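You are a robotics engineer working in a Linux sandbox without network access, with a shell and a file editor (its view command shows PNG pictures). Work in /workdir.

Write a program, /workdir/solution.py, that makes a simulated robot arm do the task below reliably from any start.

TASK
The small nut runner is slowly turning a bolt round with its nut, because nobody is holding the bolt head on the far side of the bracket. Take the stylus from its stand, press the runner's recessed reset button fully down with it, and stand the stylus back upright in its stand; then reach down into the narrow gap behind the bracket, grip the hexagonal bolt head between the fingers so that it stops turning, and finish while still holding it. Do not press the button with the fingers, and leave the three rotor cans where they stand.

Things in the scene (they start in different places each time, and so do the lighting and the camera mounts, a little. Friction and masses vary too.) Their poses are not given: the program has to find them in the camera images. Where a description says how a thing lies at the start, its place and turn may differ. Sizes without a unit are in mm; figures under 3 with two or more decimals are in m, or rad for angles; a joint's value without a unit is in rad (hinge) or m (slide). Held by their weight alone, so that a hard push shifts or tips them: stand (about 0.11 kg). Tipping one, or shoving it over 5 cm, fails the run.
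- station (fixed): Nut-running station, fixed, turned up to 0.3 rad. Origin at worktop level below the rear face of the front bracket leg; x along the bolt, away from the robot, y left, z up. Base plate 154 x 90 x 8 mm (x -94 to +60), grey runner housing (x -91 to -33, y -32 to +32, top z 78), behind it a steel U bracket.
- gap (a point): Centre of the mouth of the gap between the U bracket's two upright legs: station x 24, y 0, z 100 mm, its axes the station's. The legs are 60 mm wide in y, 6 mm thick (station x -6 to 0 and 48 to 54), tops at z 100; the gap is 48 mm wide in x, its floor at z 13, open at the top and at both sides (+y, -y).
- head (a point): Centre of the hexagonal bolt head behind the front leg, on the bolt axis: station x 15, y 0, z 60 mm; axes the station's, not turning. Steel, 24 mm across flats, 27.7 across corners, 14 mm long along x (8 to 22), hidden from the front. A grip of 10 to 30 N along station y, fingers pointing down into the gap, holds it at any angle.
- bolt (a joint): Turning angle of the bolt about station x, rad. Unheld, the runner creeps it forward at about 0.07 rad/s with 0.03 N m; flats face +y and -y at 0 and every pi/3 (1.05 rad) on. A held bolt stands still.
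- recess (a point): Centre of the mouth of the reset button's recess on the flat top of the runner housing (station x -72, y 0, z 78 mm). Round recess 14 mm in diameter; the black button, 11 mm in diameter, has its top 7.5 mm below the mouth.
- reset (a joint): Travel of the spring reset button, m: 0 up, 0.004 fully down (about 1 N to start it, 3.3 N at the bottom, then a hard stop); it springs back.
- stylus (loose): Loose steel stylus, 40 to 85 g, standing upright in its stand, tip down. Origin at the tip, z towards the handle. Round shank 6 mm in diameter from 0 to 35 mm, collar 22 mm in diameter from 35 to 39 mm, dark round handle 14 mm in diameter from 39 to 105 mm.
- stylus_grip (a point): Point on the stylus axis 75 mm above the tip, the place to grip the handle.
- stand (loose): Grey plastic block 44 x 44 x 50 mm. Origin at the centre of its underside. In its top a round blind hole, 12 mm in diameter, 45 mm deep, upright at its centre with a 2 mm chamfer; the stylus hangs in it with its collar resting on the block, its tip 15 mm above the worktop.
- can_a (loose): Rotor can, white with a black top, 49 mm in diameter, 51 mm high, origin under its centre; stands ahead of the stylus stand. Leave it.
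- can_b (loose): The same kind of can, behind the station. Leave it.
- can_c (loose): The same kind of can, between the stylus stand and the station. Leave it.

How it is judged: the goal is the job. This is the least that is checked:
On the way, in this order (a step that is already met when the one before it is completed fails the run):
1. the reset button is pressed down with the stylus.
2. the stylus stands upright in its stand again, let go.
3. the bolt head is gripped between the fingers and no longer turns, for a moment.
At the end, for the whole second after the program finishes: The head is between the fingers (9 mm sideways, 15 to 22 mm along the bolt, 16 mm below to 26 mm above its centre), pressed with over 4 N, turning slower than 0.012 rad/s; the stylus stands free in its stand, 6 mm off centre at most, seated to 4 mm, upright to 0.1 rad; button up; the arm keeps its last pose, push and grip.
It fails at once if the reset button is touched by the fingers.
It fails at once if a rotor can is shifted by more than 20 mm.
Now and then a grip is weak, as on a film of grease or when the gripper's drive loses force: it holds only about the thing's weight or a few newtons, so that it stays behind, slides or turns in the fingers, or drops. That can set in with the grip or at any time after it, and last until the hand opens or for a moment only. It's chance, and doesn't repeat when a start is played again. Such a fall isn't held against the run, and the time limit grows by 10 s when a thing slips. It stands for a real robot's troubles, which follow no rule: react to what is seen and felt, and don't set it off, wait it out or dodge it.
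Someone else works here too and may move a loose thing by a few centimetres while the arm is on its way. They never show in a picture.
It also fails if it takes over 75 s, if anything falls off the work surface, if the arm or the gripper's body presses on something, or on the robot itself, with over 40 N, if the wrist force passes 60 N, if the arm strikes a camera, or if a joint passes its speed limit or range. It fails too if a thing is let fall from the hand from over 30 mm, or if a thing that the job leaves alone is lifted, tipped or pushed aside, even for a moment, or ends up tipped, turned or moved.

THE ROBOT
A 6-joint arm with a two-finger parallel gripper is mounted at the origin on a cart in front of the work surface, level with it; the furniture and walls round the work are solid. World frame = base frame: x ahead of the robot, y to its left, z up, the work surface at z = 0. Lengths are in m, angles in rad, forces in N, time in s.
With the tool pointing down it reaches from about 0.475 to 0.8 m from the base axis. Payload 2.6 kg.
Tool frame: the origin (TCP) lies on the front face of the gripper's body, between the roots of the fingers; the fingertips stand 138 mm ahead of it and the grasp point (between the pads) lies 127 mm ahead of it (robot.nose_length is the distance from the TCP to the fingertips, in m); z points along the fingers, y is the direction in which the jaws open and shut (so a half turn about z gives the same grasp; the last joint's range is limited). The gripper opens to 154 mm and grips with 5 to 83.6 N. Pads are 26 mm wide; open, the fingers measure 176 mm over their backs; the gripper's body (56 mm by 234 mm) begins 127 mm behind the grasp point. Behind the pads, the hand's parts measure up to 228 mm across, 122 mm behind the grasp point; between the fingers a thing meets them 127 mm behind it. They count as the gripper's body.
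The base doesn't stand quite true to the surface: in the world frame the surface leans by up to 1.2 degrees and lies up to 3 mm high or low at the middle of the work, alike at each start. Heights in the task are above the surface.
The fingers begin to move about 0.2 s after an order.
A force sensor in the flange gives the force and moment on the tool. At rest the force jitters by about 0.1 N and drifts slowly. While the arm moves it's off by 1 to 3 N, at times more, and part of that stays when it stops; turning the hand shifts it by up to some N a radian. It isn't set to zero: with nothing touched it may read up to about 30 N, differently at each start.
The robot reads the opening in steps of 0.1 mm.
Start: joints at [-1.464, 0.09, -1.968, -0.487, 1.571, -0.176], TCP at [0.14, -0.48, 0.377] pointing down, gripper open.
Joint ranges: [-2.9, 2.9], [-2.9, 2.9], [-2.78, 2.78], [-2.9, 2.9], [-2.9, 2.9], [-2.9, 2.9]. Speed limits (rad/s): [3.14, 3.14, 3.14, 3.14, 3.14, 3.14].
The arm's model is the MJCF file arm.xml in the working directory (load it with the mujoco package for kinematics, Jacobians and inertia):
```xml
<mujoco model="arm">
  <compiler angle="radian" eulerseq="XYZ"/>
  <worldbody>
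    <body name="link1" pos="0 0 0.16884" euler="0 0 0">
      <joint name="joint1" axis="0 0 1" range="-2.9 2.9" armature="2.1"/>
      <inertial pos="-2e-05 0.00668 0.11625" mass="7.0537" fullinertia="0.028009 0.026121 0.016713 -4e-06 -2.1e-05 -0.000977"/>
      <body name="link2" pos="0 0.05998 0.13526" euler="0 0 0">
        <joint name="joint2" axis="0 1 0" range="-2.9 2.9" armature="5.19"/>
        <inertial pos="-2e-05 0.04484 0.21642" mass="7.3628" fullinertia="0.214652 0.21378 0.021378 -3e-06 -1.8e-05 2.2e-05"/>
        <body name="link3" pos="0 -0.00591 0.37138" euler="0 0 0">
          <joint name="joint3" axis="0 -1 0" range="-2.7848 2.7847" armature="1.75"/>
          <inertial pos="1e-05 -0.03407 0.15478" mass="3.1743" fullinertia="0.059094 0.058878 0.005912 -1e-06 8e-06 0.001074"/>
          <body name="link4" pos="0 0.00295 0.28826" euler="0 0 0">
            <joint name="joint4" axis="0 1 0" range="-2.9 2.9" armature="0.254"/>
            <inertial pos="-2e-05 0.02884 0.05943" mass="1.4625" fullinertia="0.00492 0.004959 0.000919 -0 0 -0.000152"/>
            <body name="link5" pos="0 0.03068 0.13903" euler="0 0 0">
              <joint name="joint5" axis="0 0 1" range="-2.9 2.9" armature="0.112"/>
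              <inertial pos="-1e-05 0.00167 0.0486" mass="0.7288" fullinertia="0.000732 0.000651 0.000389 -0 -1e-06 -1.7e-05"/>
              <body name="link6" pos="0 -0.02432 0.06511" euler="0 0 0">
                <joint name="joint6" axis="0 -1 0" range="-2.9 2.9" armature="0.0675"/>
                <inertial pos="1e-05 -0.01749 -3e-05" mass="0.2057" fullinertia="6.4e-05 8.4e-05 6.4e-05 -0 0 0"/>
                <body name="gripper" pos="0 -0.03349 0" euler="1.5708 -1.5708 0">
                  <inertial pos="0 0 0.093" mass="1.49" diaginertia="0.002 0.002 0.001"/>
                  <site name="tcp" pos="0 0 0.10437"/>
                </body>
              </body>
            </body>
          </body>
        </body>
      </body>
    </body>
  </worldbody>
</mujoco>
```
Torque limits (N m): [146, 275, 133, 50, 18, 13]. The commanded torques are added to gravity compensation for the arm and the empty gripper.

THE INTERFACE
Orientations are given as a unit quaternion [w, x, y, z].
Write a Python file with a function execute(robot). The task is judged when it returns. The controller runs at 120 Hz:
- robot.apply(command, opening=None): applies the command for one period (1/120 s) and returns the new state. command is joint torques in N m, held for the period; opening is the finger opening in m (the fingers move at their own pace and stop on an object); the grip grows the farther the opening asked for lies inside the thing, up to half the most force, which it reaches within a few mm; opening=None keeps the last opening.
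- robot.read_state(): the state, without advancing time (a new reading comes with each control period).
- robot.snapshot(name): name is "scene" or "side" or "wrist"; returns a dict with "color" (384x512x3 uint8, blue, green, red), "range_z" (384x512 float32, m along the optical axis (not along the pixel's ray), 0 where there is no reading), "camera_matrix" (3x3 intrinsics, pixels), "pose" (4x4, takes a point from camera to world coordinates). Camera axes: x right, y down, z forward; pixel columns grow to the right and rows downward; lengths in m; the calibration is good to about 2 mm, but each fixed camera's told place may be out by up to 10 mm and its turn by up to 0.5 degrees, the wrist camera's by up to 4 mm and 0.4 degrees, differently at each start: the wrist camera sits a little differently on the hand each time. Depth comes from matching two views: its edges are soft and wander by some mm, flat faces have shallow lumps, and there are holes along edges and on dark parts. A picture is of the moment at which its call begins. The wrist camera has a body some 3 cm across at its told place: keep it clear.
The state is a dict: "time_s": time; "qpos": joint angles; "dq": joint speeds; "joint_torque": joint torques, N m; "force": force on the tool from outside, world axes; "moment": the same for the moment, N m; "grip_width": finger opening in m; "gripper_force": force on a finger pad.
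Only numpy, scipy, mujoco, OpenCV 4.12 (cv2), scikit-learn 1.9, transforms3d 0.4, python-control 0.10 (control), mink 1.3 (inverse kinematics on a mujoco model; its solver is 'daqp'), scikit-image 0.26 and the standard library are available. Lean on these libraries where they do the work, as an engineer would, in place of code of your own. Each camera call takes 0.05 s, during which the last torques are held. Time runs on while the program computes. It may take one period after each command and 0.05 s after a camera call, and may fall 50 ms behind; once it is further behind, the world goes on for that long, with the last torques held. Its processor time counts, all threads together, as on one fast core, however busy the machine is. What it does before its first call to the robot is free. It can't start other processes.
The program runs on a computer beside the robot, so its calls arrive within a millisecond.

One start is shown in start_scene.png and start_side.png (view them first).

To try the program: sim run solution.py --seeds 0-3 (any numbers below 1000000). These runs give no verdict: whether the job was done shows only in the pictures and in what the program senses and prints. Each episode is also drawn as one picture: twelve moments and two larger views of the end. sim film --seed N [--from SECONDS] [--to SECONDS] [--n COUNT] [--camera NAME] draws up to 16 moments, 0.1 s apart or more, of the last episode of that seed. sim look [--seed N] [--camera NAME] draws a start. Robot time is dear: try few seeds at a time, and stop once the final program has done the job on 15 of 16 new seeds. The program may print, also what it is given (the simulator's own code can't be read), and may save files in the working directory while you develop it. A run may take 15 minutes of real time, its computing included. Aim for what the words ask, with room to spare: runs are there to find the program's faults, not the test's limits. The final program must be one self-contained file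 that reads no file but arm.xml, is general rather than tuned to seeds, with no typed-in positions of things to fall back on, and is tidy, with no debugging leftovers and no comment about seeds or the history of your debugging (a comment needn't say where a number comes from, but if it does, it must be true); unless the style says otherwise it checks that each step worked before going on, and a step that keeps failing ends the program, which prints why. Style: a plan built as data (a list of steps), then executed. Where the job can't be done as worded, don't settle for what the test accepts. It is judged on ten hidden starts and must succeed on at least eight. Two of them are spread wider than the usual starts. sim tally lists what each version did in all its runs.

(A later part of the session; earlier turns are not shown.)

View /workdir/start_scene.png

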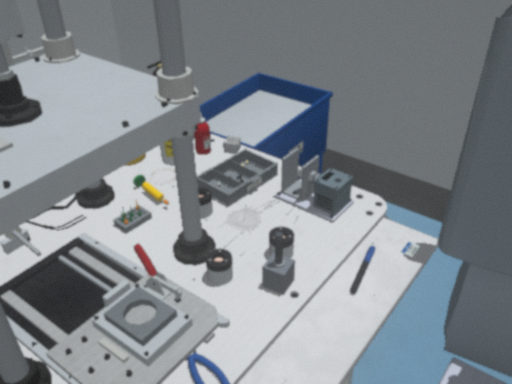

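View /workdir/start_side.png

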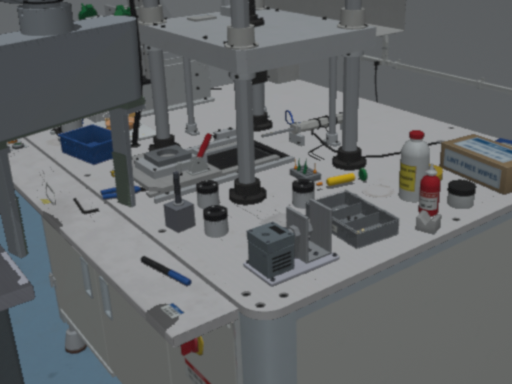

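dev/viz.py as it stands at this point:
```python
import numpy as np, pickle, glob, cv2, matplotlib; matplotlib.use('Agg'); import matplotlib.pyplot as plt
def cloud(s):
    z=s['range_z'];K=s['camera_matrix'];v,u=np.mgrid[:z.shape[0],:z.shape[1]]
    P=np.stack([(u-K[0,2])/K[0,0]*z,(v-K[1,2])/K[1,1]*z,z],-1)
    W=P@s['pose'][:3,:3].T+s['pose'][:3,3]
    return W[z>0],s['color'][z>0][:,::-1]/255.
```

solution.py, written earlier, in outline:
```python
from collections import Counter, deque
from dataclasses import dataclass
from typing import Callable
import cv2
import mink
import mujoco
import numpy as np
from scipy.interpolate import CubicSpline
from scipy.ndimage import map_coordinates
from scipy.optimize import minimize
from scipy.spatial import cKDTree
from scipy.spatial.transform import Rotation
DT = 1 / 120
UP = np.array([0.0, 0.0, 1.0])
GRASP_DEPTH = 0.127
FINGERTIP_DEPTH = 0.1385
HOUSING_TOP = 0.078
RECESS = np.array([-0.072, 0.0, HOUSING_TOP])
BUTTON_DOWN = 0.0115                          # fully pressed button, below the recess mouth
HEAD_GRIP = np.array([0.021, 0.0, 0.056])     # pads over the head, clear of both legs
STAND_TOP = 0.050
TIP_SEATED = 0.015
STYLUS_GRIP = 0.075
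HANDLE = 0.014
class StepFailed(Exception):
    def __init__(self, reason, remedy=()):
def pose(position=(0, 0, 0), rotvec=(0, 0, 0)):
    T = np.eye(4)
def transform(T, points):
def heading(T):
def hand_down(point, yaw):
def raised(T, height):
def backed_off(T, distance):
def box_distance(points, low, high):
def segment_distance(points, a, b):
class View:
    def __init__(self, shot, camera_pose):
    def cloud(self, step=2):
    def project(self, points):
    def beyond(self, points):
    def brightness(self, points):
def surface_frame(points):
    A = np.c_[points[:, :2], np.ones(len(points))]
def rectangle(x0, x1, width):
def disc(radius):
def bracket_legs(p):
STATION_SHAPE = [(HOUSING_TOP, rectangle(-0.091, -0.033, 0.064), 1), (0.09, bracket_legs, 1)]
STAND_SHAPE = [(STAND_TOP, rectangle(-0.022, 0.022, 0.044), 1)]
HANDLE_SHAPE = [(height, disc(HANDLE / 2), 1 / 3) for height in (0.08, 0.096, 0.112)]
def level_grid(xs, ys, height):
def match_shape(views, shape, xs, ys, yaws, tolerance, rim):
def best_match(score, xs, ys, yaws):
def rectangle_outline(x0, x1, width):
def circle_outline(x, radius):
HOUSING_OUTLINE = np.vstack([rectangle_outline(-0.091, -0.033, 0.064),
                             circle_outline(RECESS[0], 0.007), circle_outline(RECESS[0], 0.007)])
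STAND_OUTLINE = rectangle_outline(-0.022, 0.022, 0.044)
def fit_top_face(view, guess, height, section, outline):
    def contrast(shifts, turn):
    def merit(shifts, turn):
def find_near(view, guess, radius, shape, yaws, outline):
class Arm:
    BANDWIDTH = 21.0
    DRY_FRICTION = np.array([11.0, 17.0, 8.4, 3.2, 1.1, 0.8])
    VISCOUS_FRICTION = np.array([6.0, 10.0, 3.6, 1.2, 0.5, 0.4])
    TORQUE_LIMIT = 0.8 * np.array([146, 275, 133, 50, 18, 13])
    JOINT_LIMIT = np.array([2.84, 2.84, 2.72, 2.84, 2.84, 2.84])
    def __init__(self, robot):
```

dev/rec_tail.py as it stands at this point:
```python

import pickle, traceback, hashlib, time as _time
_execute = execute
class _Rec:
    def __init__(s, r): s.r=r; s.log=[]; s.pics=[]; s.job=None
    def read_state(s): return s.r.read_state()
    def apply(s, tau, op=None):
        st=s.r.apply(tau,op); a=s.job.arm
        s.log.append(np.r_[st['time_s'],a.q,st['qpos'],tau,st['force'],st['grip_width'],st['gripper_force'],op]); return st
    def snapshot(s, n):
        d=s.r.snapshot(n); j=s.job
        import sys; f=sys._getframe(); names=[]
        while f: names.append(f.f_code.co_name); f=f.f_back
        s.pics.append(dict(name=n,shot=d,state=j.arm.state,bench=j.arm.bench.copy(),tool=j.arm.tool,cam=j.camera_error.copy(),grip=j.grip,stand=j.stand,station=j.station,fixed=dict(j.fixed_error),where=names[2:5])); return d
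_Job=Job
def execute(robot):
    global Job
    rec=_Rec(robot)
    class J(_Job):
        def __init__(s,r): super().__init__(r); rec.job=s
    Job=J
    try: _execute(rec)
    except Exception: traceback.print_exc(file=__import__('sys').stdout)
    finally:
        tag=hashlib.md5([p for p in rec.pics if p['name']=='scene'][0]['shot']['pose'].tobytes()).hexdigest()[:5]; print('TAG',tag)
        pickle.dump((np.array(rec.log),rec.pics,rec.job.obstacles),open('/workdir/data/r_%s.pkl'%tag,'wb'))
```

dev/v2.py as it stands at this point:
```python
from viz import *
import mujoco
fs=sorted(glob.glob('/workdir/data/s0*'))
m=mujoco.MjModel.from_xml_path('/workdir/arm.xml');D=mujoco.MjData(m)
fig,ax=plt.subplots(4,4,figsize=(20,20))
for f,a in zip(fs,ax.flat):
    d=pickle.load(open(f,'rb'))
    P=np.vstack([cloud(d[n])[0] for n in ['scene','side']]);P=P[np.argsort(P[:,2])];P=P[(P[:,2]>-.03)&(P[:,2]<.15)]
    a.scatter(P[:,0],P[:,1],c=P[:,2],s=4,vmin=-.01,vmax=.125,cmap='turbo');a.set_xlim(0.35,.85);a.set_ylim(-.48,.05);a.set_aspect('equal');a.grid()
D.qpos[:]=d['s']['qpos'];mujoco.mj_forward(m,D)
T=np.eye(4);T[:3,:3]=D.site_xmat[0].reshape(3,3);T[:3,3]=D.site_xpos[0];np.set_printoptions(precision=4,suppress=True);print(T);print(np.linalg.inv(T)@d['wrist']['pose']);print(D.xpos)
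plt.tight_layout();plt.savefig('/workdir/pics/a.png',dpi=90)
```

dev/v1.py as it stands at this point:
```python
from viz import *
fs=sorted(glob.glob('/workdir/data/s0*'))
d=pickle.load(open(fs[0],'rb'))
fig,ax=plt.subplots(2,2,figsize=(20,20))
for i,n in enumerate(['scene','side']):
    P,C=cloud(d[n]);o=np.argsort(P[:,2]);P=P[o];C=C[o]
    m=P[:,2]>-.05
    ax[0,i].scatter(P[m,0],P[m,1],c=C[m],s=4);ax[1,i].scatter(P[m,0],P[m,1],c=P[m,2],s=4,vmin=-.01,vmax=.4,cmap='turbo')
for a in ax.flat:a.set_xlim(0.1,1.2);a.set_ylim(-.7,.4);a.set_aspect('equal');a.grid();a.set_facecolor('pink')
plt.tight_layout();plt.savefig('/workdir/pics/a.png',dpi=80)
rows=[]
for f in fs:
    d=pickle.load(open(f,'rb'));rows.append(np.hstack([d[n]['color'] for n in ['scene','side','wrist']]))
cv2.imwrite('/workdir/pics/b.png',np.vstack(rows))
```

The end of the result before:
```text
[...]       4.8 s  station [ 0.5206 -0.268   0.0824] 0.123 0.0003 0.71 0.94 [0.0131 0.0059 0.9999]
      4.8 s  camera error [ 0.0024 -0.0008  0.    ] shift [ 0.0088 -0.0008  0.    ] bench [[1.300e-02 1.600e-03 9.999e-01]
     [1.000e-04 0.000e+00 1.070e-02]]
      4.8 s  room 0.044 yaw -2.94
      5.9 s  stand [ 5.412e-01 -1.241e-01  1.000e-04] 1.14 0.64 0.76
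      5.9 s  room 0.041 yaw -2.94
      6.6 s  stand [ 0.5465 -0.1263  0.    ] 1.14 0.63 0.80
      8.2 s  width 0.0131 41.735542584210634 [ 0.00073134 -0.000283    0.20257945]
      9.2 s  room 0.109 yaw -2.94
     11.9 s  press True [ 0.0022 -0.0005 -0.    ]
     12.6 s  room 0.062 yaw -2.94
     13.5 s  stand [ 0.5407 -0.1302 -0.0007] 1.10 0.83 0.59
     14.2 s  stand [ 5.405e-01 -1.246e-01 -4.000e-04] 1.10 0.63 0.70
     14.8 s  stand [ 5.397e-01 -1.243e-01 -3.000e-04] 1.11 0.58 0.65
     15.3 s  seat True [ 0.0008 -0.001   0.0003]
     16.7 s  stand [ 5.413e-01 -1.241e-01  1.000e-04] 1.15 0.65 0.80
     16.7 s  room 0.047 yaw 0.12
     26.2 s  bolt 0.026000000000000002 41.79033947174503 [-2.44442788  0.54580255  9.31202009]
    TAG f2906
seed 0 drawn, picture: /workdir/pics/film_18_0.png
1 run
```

```bash
cd /workdir/dev; cat > show.py <<'E'
import sys; sys.path.insert(0,'/workdir')
from viz import *
import os; os.chdir('/workdir')
import solution as S, mujoco
def load(tag): return pickle.load(open('/workdir/data/r_%s.pkl'%tag,'rb'))
def view(p):
    told=np.linalg.solve(p['bench'],p['shot']['pose'])
    return S.View(p['shot'],S.pose(p['tool'][:3,:3]@p['cam'])@told if p['name']=='wrist' else p['fixed'].get(p['name'],np.eye(4))@told)
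def plot(L,t0=0,t1=99):
    L=L[(L[:,0]>t0)&(L[:,0]<t1)]
    m=mujoco.MjModel.from_xml_path('/workdir/arm.xml');D=mujoco.MjData(m)
    def fk(q): D.qpos[:]=q;mujoco.mj_kinematics(m,D);return D.site_xpos[0]+D.site_xmat[0].reshape(3,3)[:,2]*.2
    A=np.array([fk(r[1:7]) for r in L]);B=np.array([fk(r[7:13]) for r in L]);t=L[:,0]
    fig,ax=plt.subplots(5,1,figsize=(20,14),sharex=True)
    ax[0].plot(t,B[:,2]);ax[1].plot(t,1e3*(B-A));ax[2].plot(t,L[:,19:22]-L[0,19:22]);ax[3].plot(t,L[:,22]*1e3,t,L[:,23],t,L[:,24]*1e3);ax[3].set_ylim(0,60);ax[4].plot(t,L[:,13:19])
    for a in ax:a.grid()
    plt.tight_layout();plt.savefig('/workdir/pics/a.png',dpi=85)
def tile(ims,n):
    while len(ims)%n: ims.append(ims[0]*0)
    return np.vstack([np.hstack(ims[i:i+n]) for i in range(0,len(ims),n)])
if __name__=='__main__':
    L,P,O=load(sys.argv[1]);plot(L,*map(float,sys.argv[2:4]));ims=[]
    for i,p in enumerate(P):
        if p['name']!='wrist' or i==0: continue
        if len(sys.argv)>3 and not float(sys.argv[2])<p['state']['time_s']<float(sys.argv[3]): continue
        c=cv2.resize(p['shot']['color'][130:330,150:330],None,fx=2,fy=2,interpolation=cv2.INTER_CUBIC);c=np.uint8(255*(c/255)**.7)
        cv2.putText(c,'%d %.1f %s'%(i,p['state']['time_s'],p['where'][0]),(3,15),0,.5,(0,255,255));ims.append(c)
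    cv2.imwrite('/workdir/pics/b.png',tile(ims,5))
E
python show.py f2906
```

View /workdir/pics/a.png

View /workdir/pics/b.png

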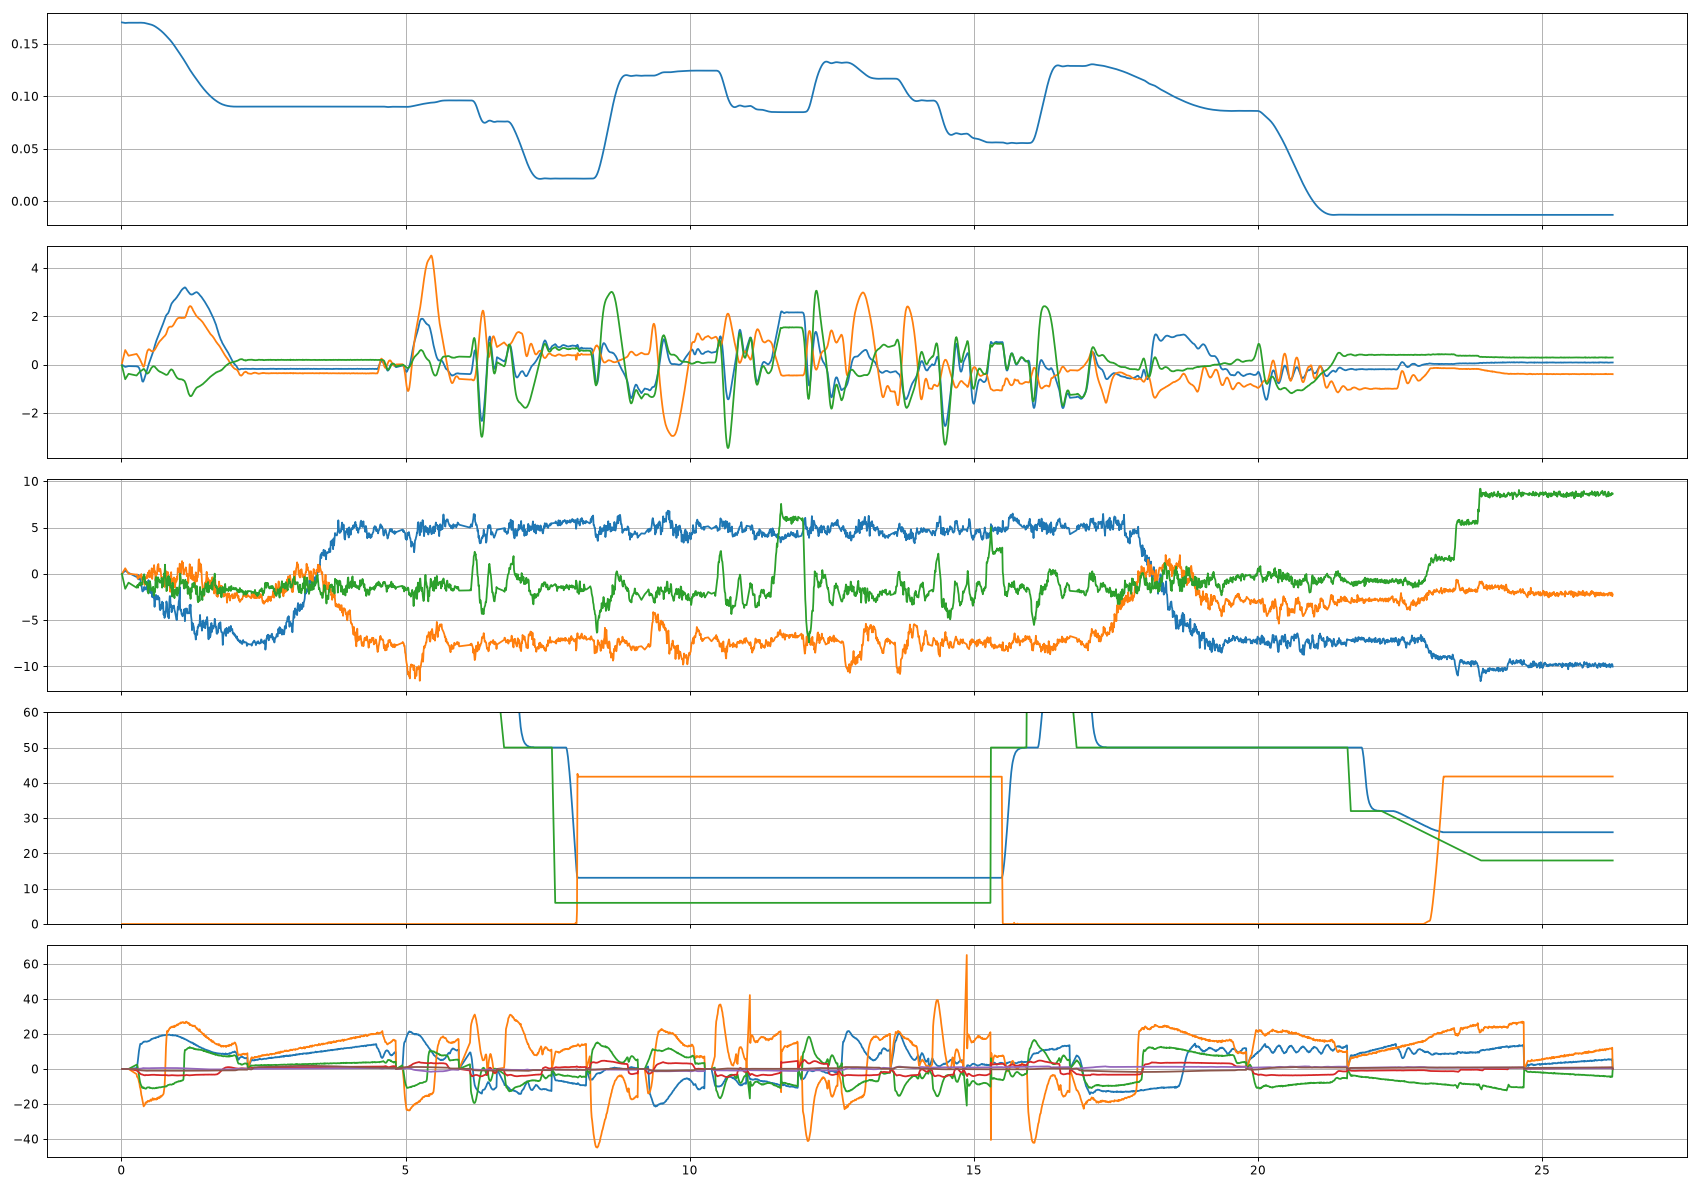

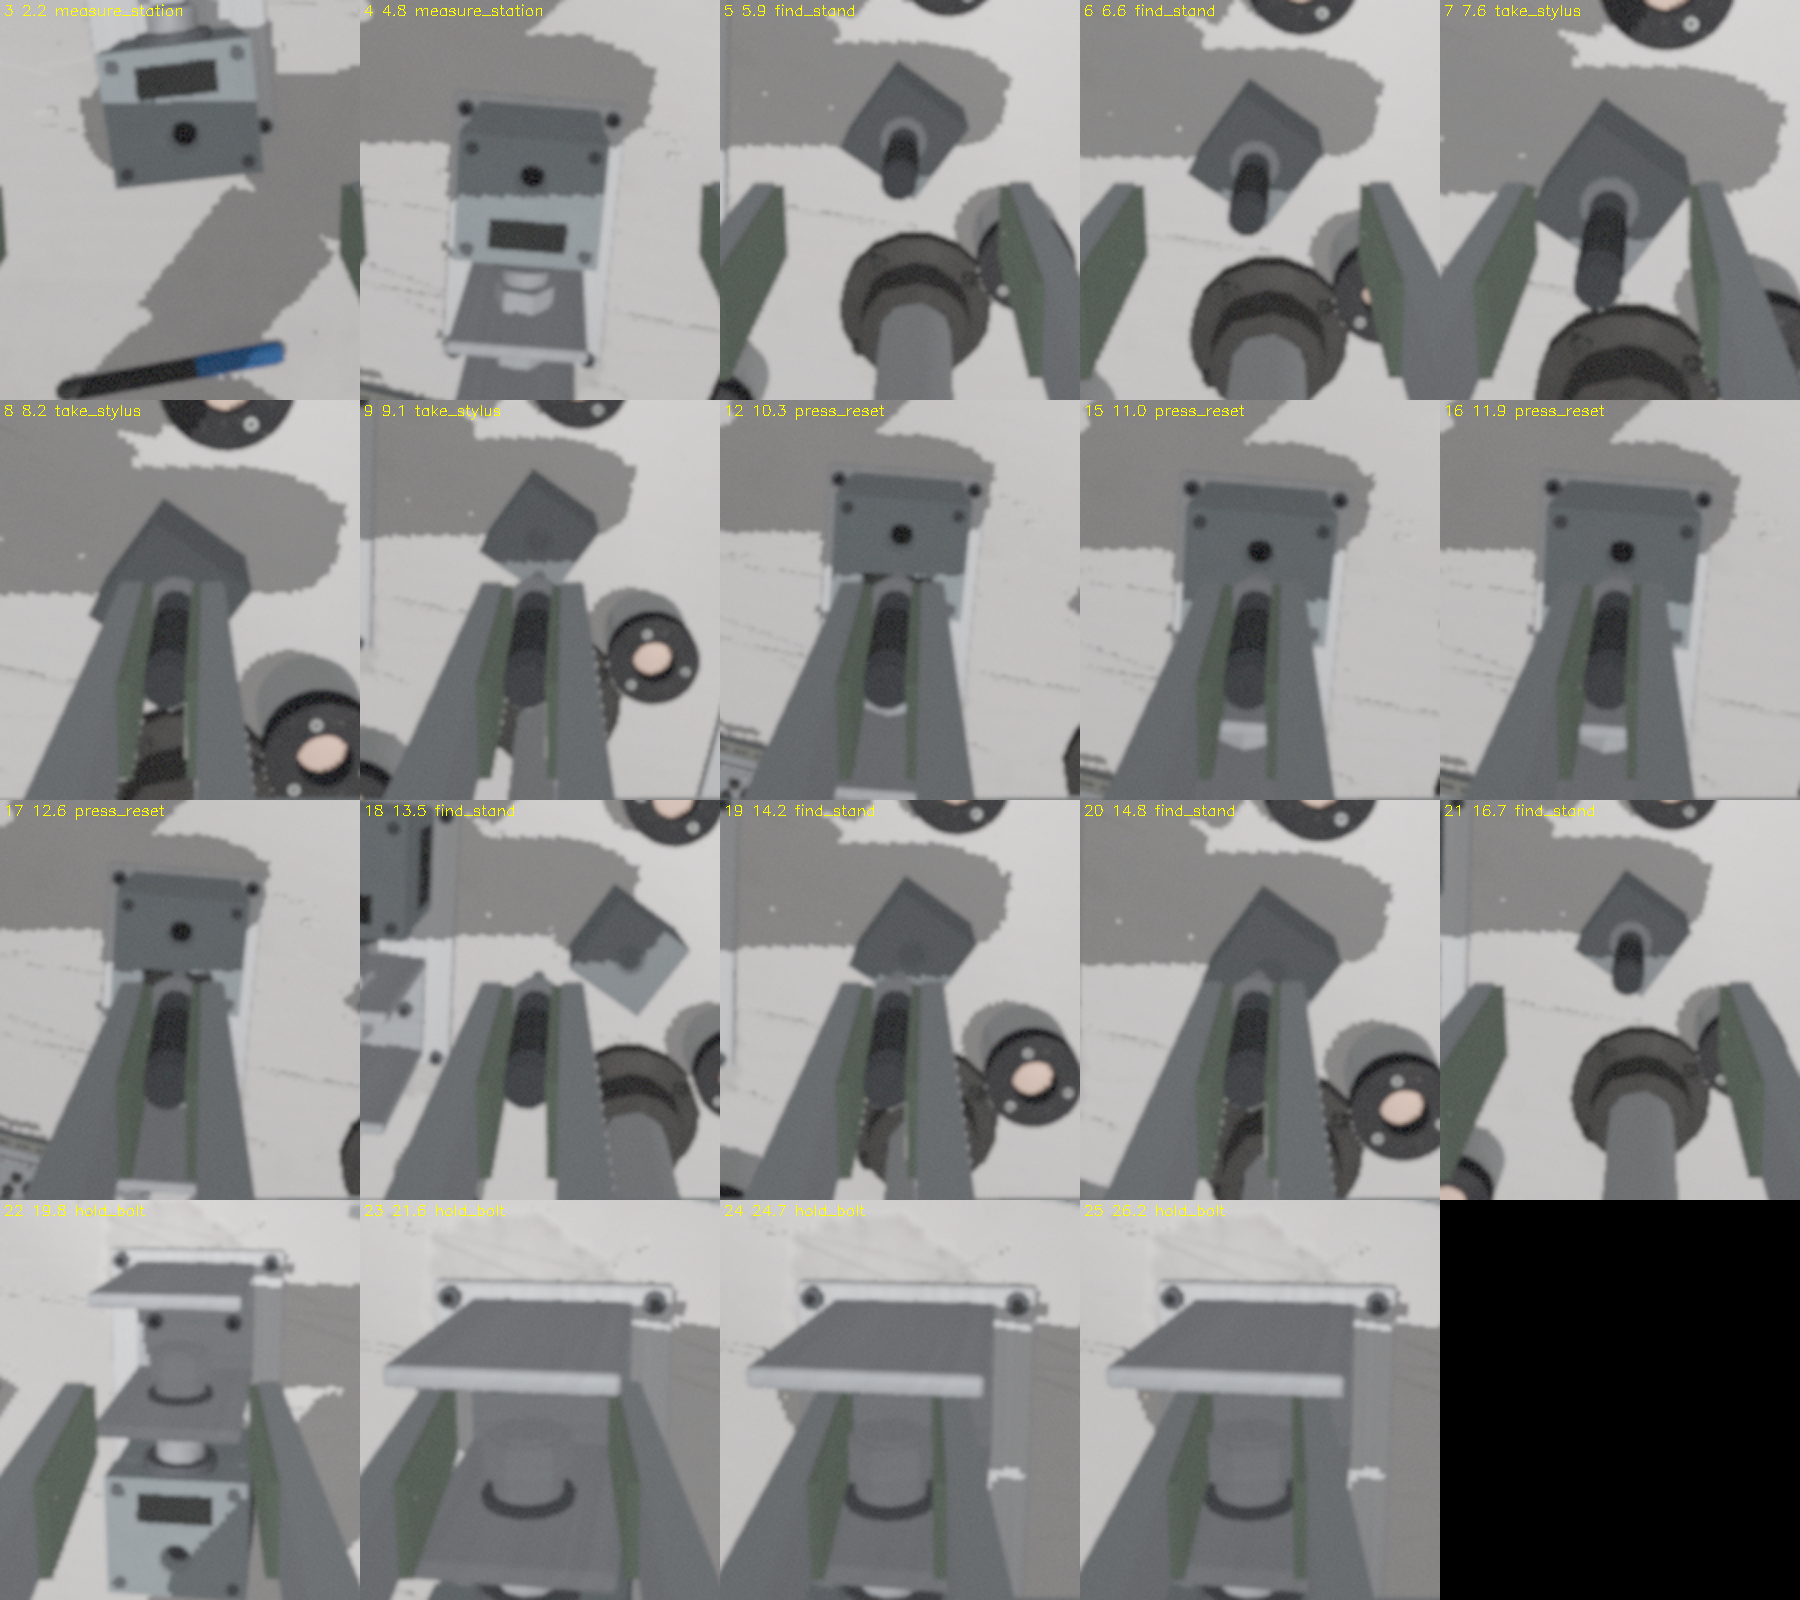

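```bash
cd /workdir/dev; cat > v6.py <<'E'
from show import *
L,P,O=load('f2906')
fig,ax=plt.subplots(2,4,figsize=(22,14))
for k,i in enumerate([7,9,12,18]):
    p=P[i];v=view(p);z=v.depth;vv,uu=np.nonzero(z>0)
    X=S.transform(np.linalg.inv(p['tool'])@v.pose,(np.c_[uu,vv,np.ones(len(uu))]@np.linalg.inv(v.K).T)*z[vv,uu,None])
    m=(abs(X[:,1])<.004)&(X[:,2]>.06)&(X[:,2]<.22)
    ax[0,k].scatter(X[m,0]*1e3,-X[m,2]*1e3,c=v.grey[vv,uu][m],s=6);ax[0,k].set_aspect('equal');ax[0,k].grid();ax[0,k].set_xlim(-40,40)
    ax[1,k].imshow(z[190:320,200:280],vmin=.17,vmax=.31,cmap='turbo')
plt.tight_layout();plt.savefig('pics/a.png',dpi=80)
cv2.imwrite('pics/b.png',tile([P[i]['shot']['color'] for i in (10,11,13,14)],2))
E
python v6.py
cat > tune_tail.py <<'E'

def tick(self, q):
    w, kd, ff, lam, v0, ki = self.par
    dq = (q - self.q) / DT
    ddq = np.clip((dq - self.dq) / DT, -12, 12)
    error = self.q - self.state["qpos"]
    self.q, self.dq = q, dq
    self.integral = np.clip(self.integral + error * DT * ki, -0.01, 0.01)
    self.data.qpos[:], self.data.qvel[:] = self.state["qpos"], dq
    self.data.qacc[:] = ddq + w * w * (error + self.integral) + kd * (dq - self.state["dq"])
    mujoco.mj_inverse(self.model, self.data)
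    friction = ff * self.DRY_FRICTION * np.tanh((dq + lam * error) / v0)
    self._apply(self.data.qfrc_inverse + friction + self.VISCOUS_FRICTION * dq)
    self.log.append((transform(self.tool,.2*UP)-transform(self.target,.2*UP))*1e3)
Arm.tick=tick
def execute(robot):
    job=Job(robot);arm=job.arm;arm.par=(21,34,.9,5,.008,4);arm.log=[]
    job.travel(hand_down((.47,-.25,.25),0))
    for par in [(21,34,.9,5,.008,4),(17,34,.9,5,.008,4),(17,28,.9,3,.008,4),(17,34,1.,3,.004,3),(17,42,.9,5,.008,4),(14,34,.95,5,.004,3),(17,34,.95,1.5,.003,5),(20,42,.95,2,.004,5)]:
        arm.par=par;out=[]
        for f in (lambda:arm.move(pose((0,.04,-.04))@arm.target,.15),lambda:arm.hold(.3),lambda:(arm.rest(),arm.feel_down(.02,99,.015)),lambda:arm.move(pose((0,-.04,.06))@arm.target,.15),lambda:arm.hold(.3)):
            arm.log=[];f();e=np.array(arm.log);out.append('%.2f/%.2f'%(np.linalg.norm(e[:,:2],axis=1).max(),np.linalg.norm(e[-1])))
        print(par,*out)
E
cd ..; cat solution.py dev/tune_tail.py > dev/tune.py; sim run dev/tune.py --seeds 1
```

View /workdir/pics/a.png

View /workdir/pics/b.png

```text
seed 1: ran (34.0 s)
  peaks (forces smoothed over 0.04 s; joint_speed as a share of its limit): {'wrist_N': 2.18, 'joint_speed': 0.31}
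  printed:
    (21, 34, 0.9, 5, 0.008, 4) 1.53/0.66 0.58/0.72 0.86/0.40 2.49/0.72 0.52/0.72
    (17, 34, 0.9, 5, 0.008, 4) 1.52/1.08 0.82/1.15 0.94/0.64 3.36/0.92 0.66/0.92
    (17, 28, 0.9, 3, 0.008, 4) 2.14/1.04 0.79/1.13 1.01/0.61 3.66/0.91 0.65/0.92
    (17, 34, 1.0, 3, 0.004, 3) 1.51/1.09 0.85/1.17 0.95/0.32 2.13/0.85 0.71/0.89
    (17, 42, 0.9, 5, 0.008, 4) 1.08/1.12 0.88/0.73 0.89/0.40 2.95/0.96 0.68/0.95
    (14, 34, 0.95, 5, 0.004, 3) 1.60/0.92 0.67/0.88 0.73/0.60 2.22/0.87 0.72/0.91
    (17, 34, 0.95, 1.5, 0.003, 5) 1.59/0.81 0.67/0.88 0.78/0.39 2.34/0.71 0.55/0.73
    (20, 42, 0.95, 2, 0.004, 5) 1.37/0.80 0.68/0.86 0.80/0.40 2.32/0.63 0.48/0.67
seed 1 drawn, picture: /workdir/pics/film_19_1.png
1 run
```

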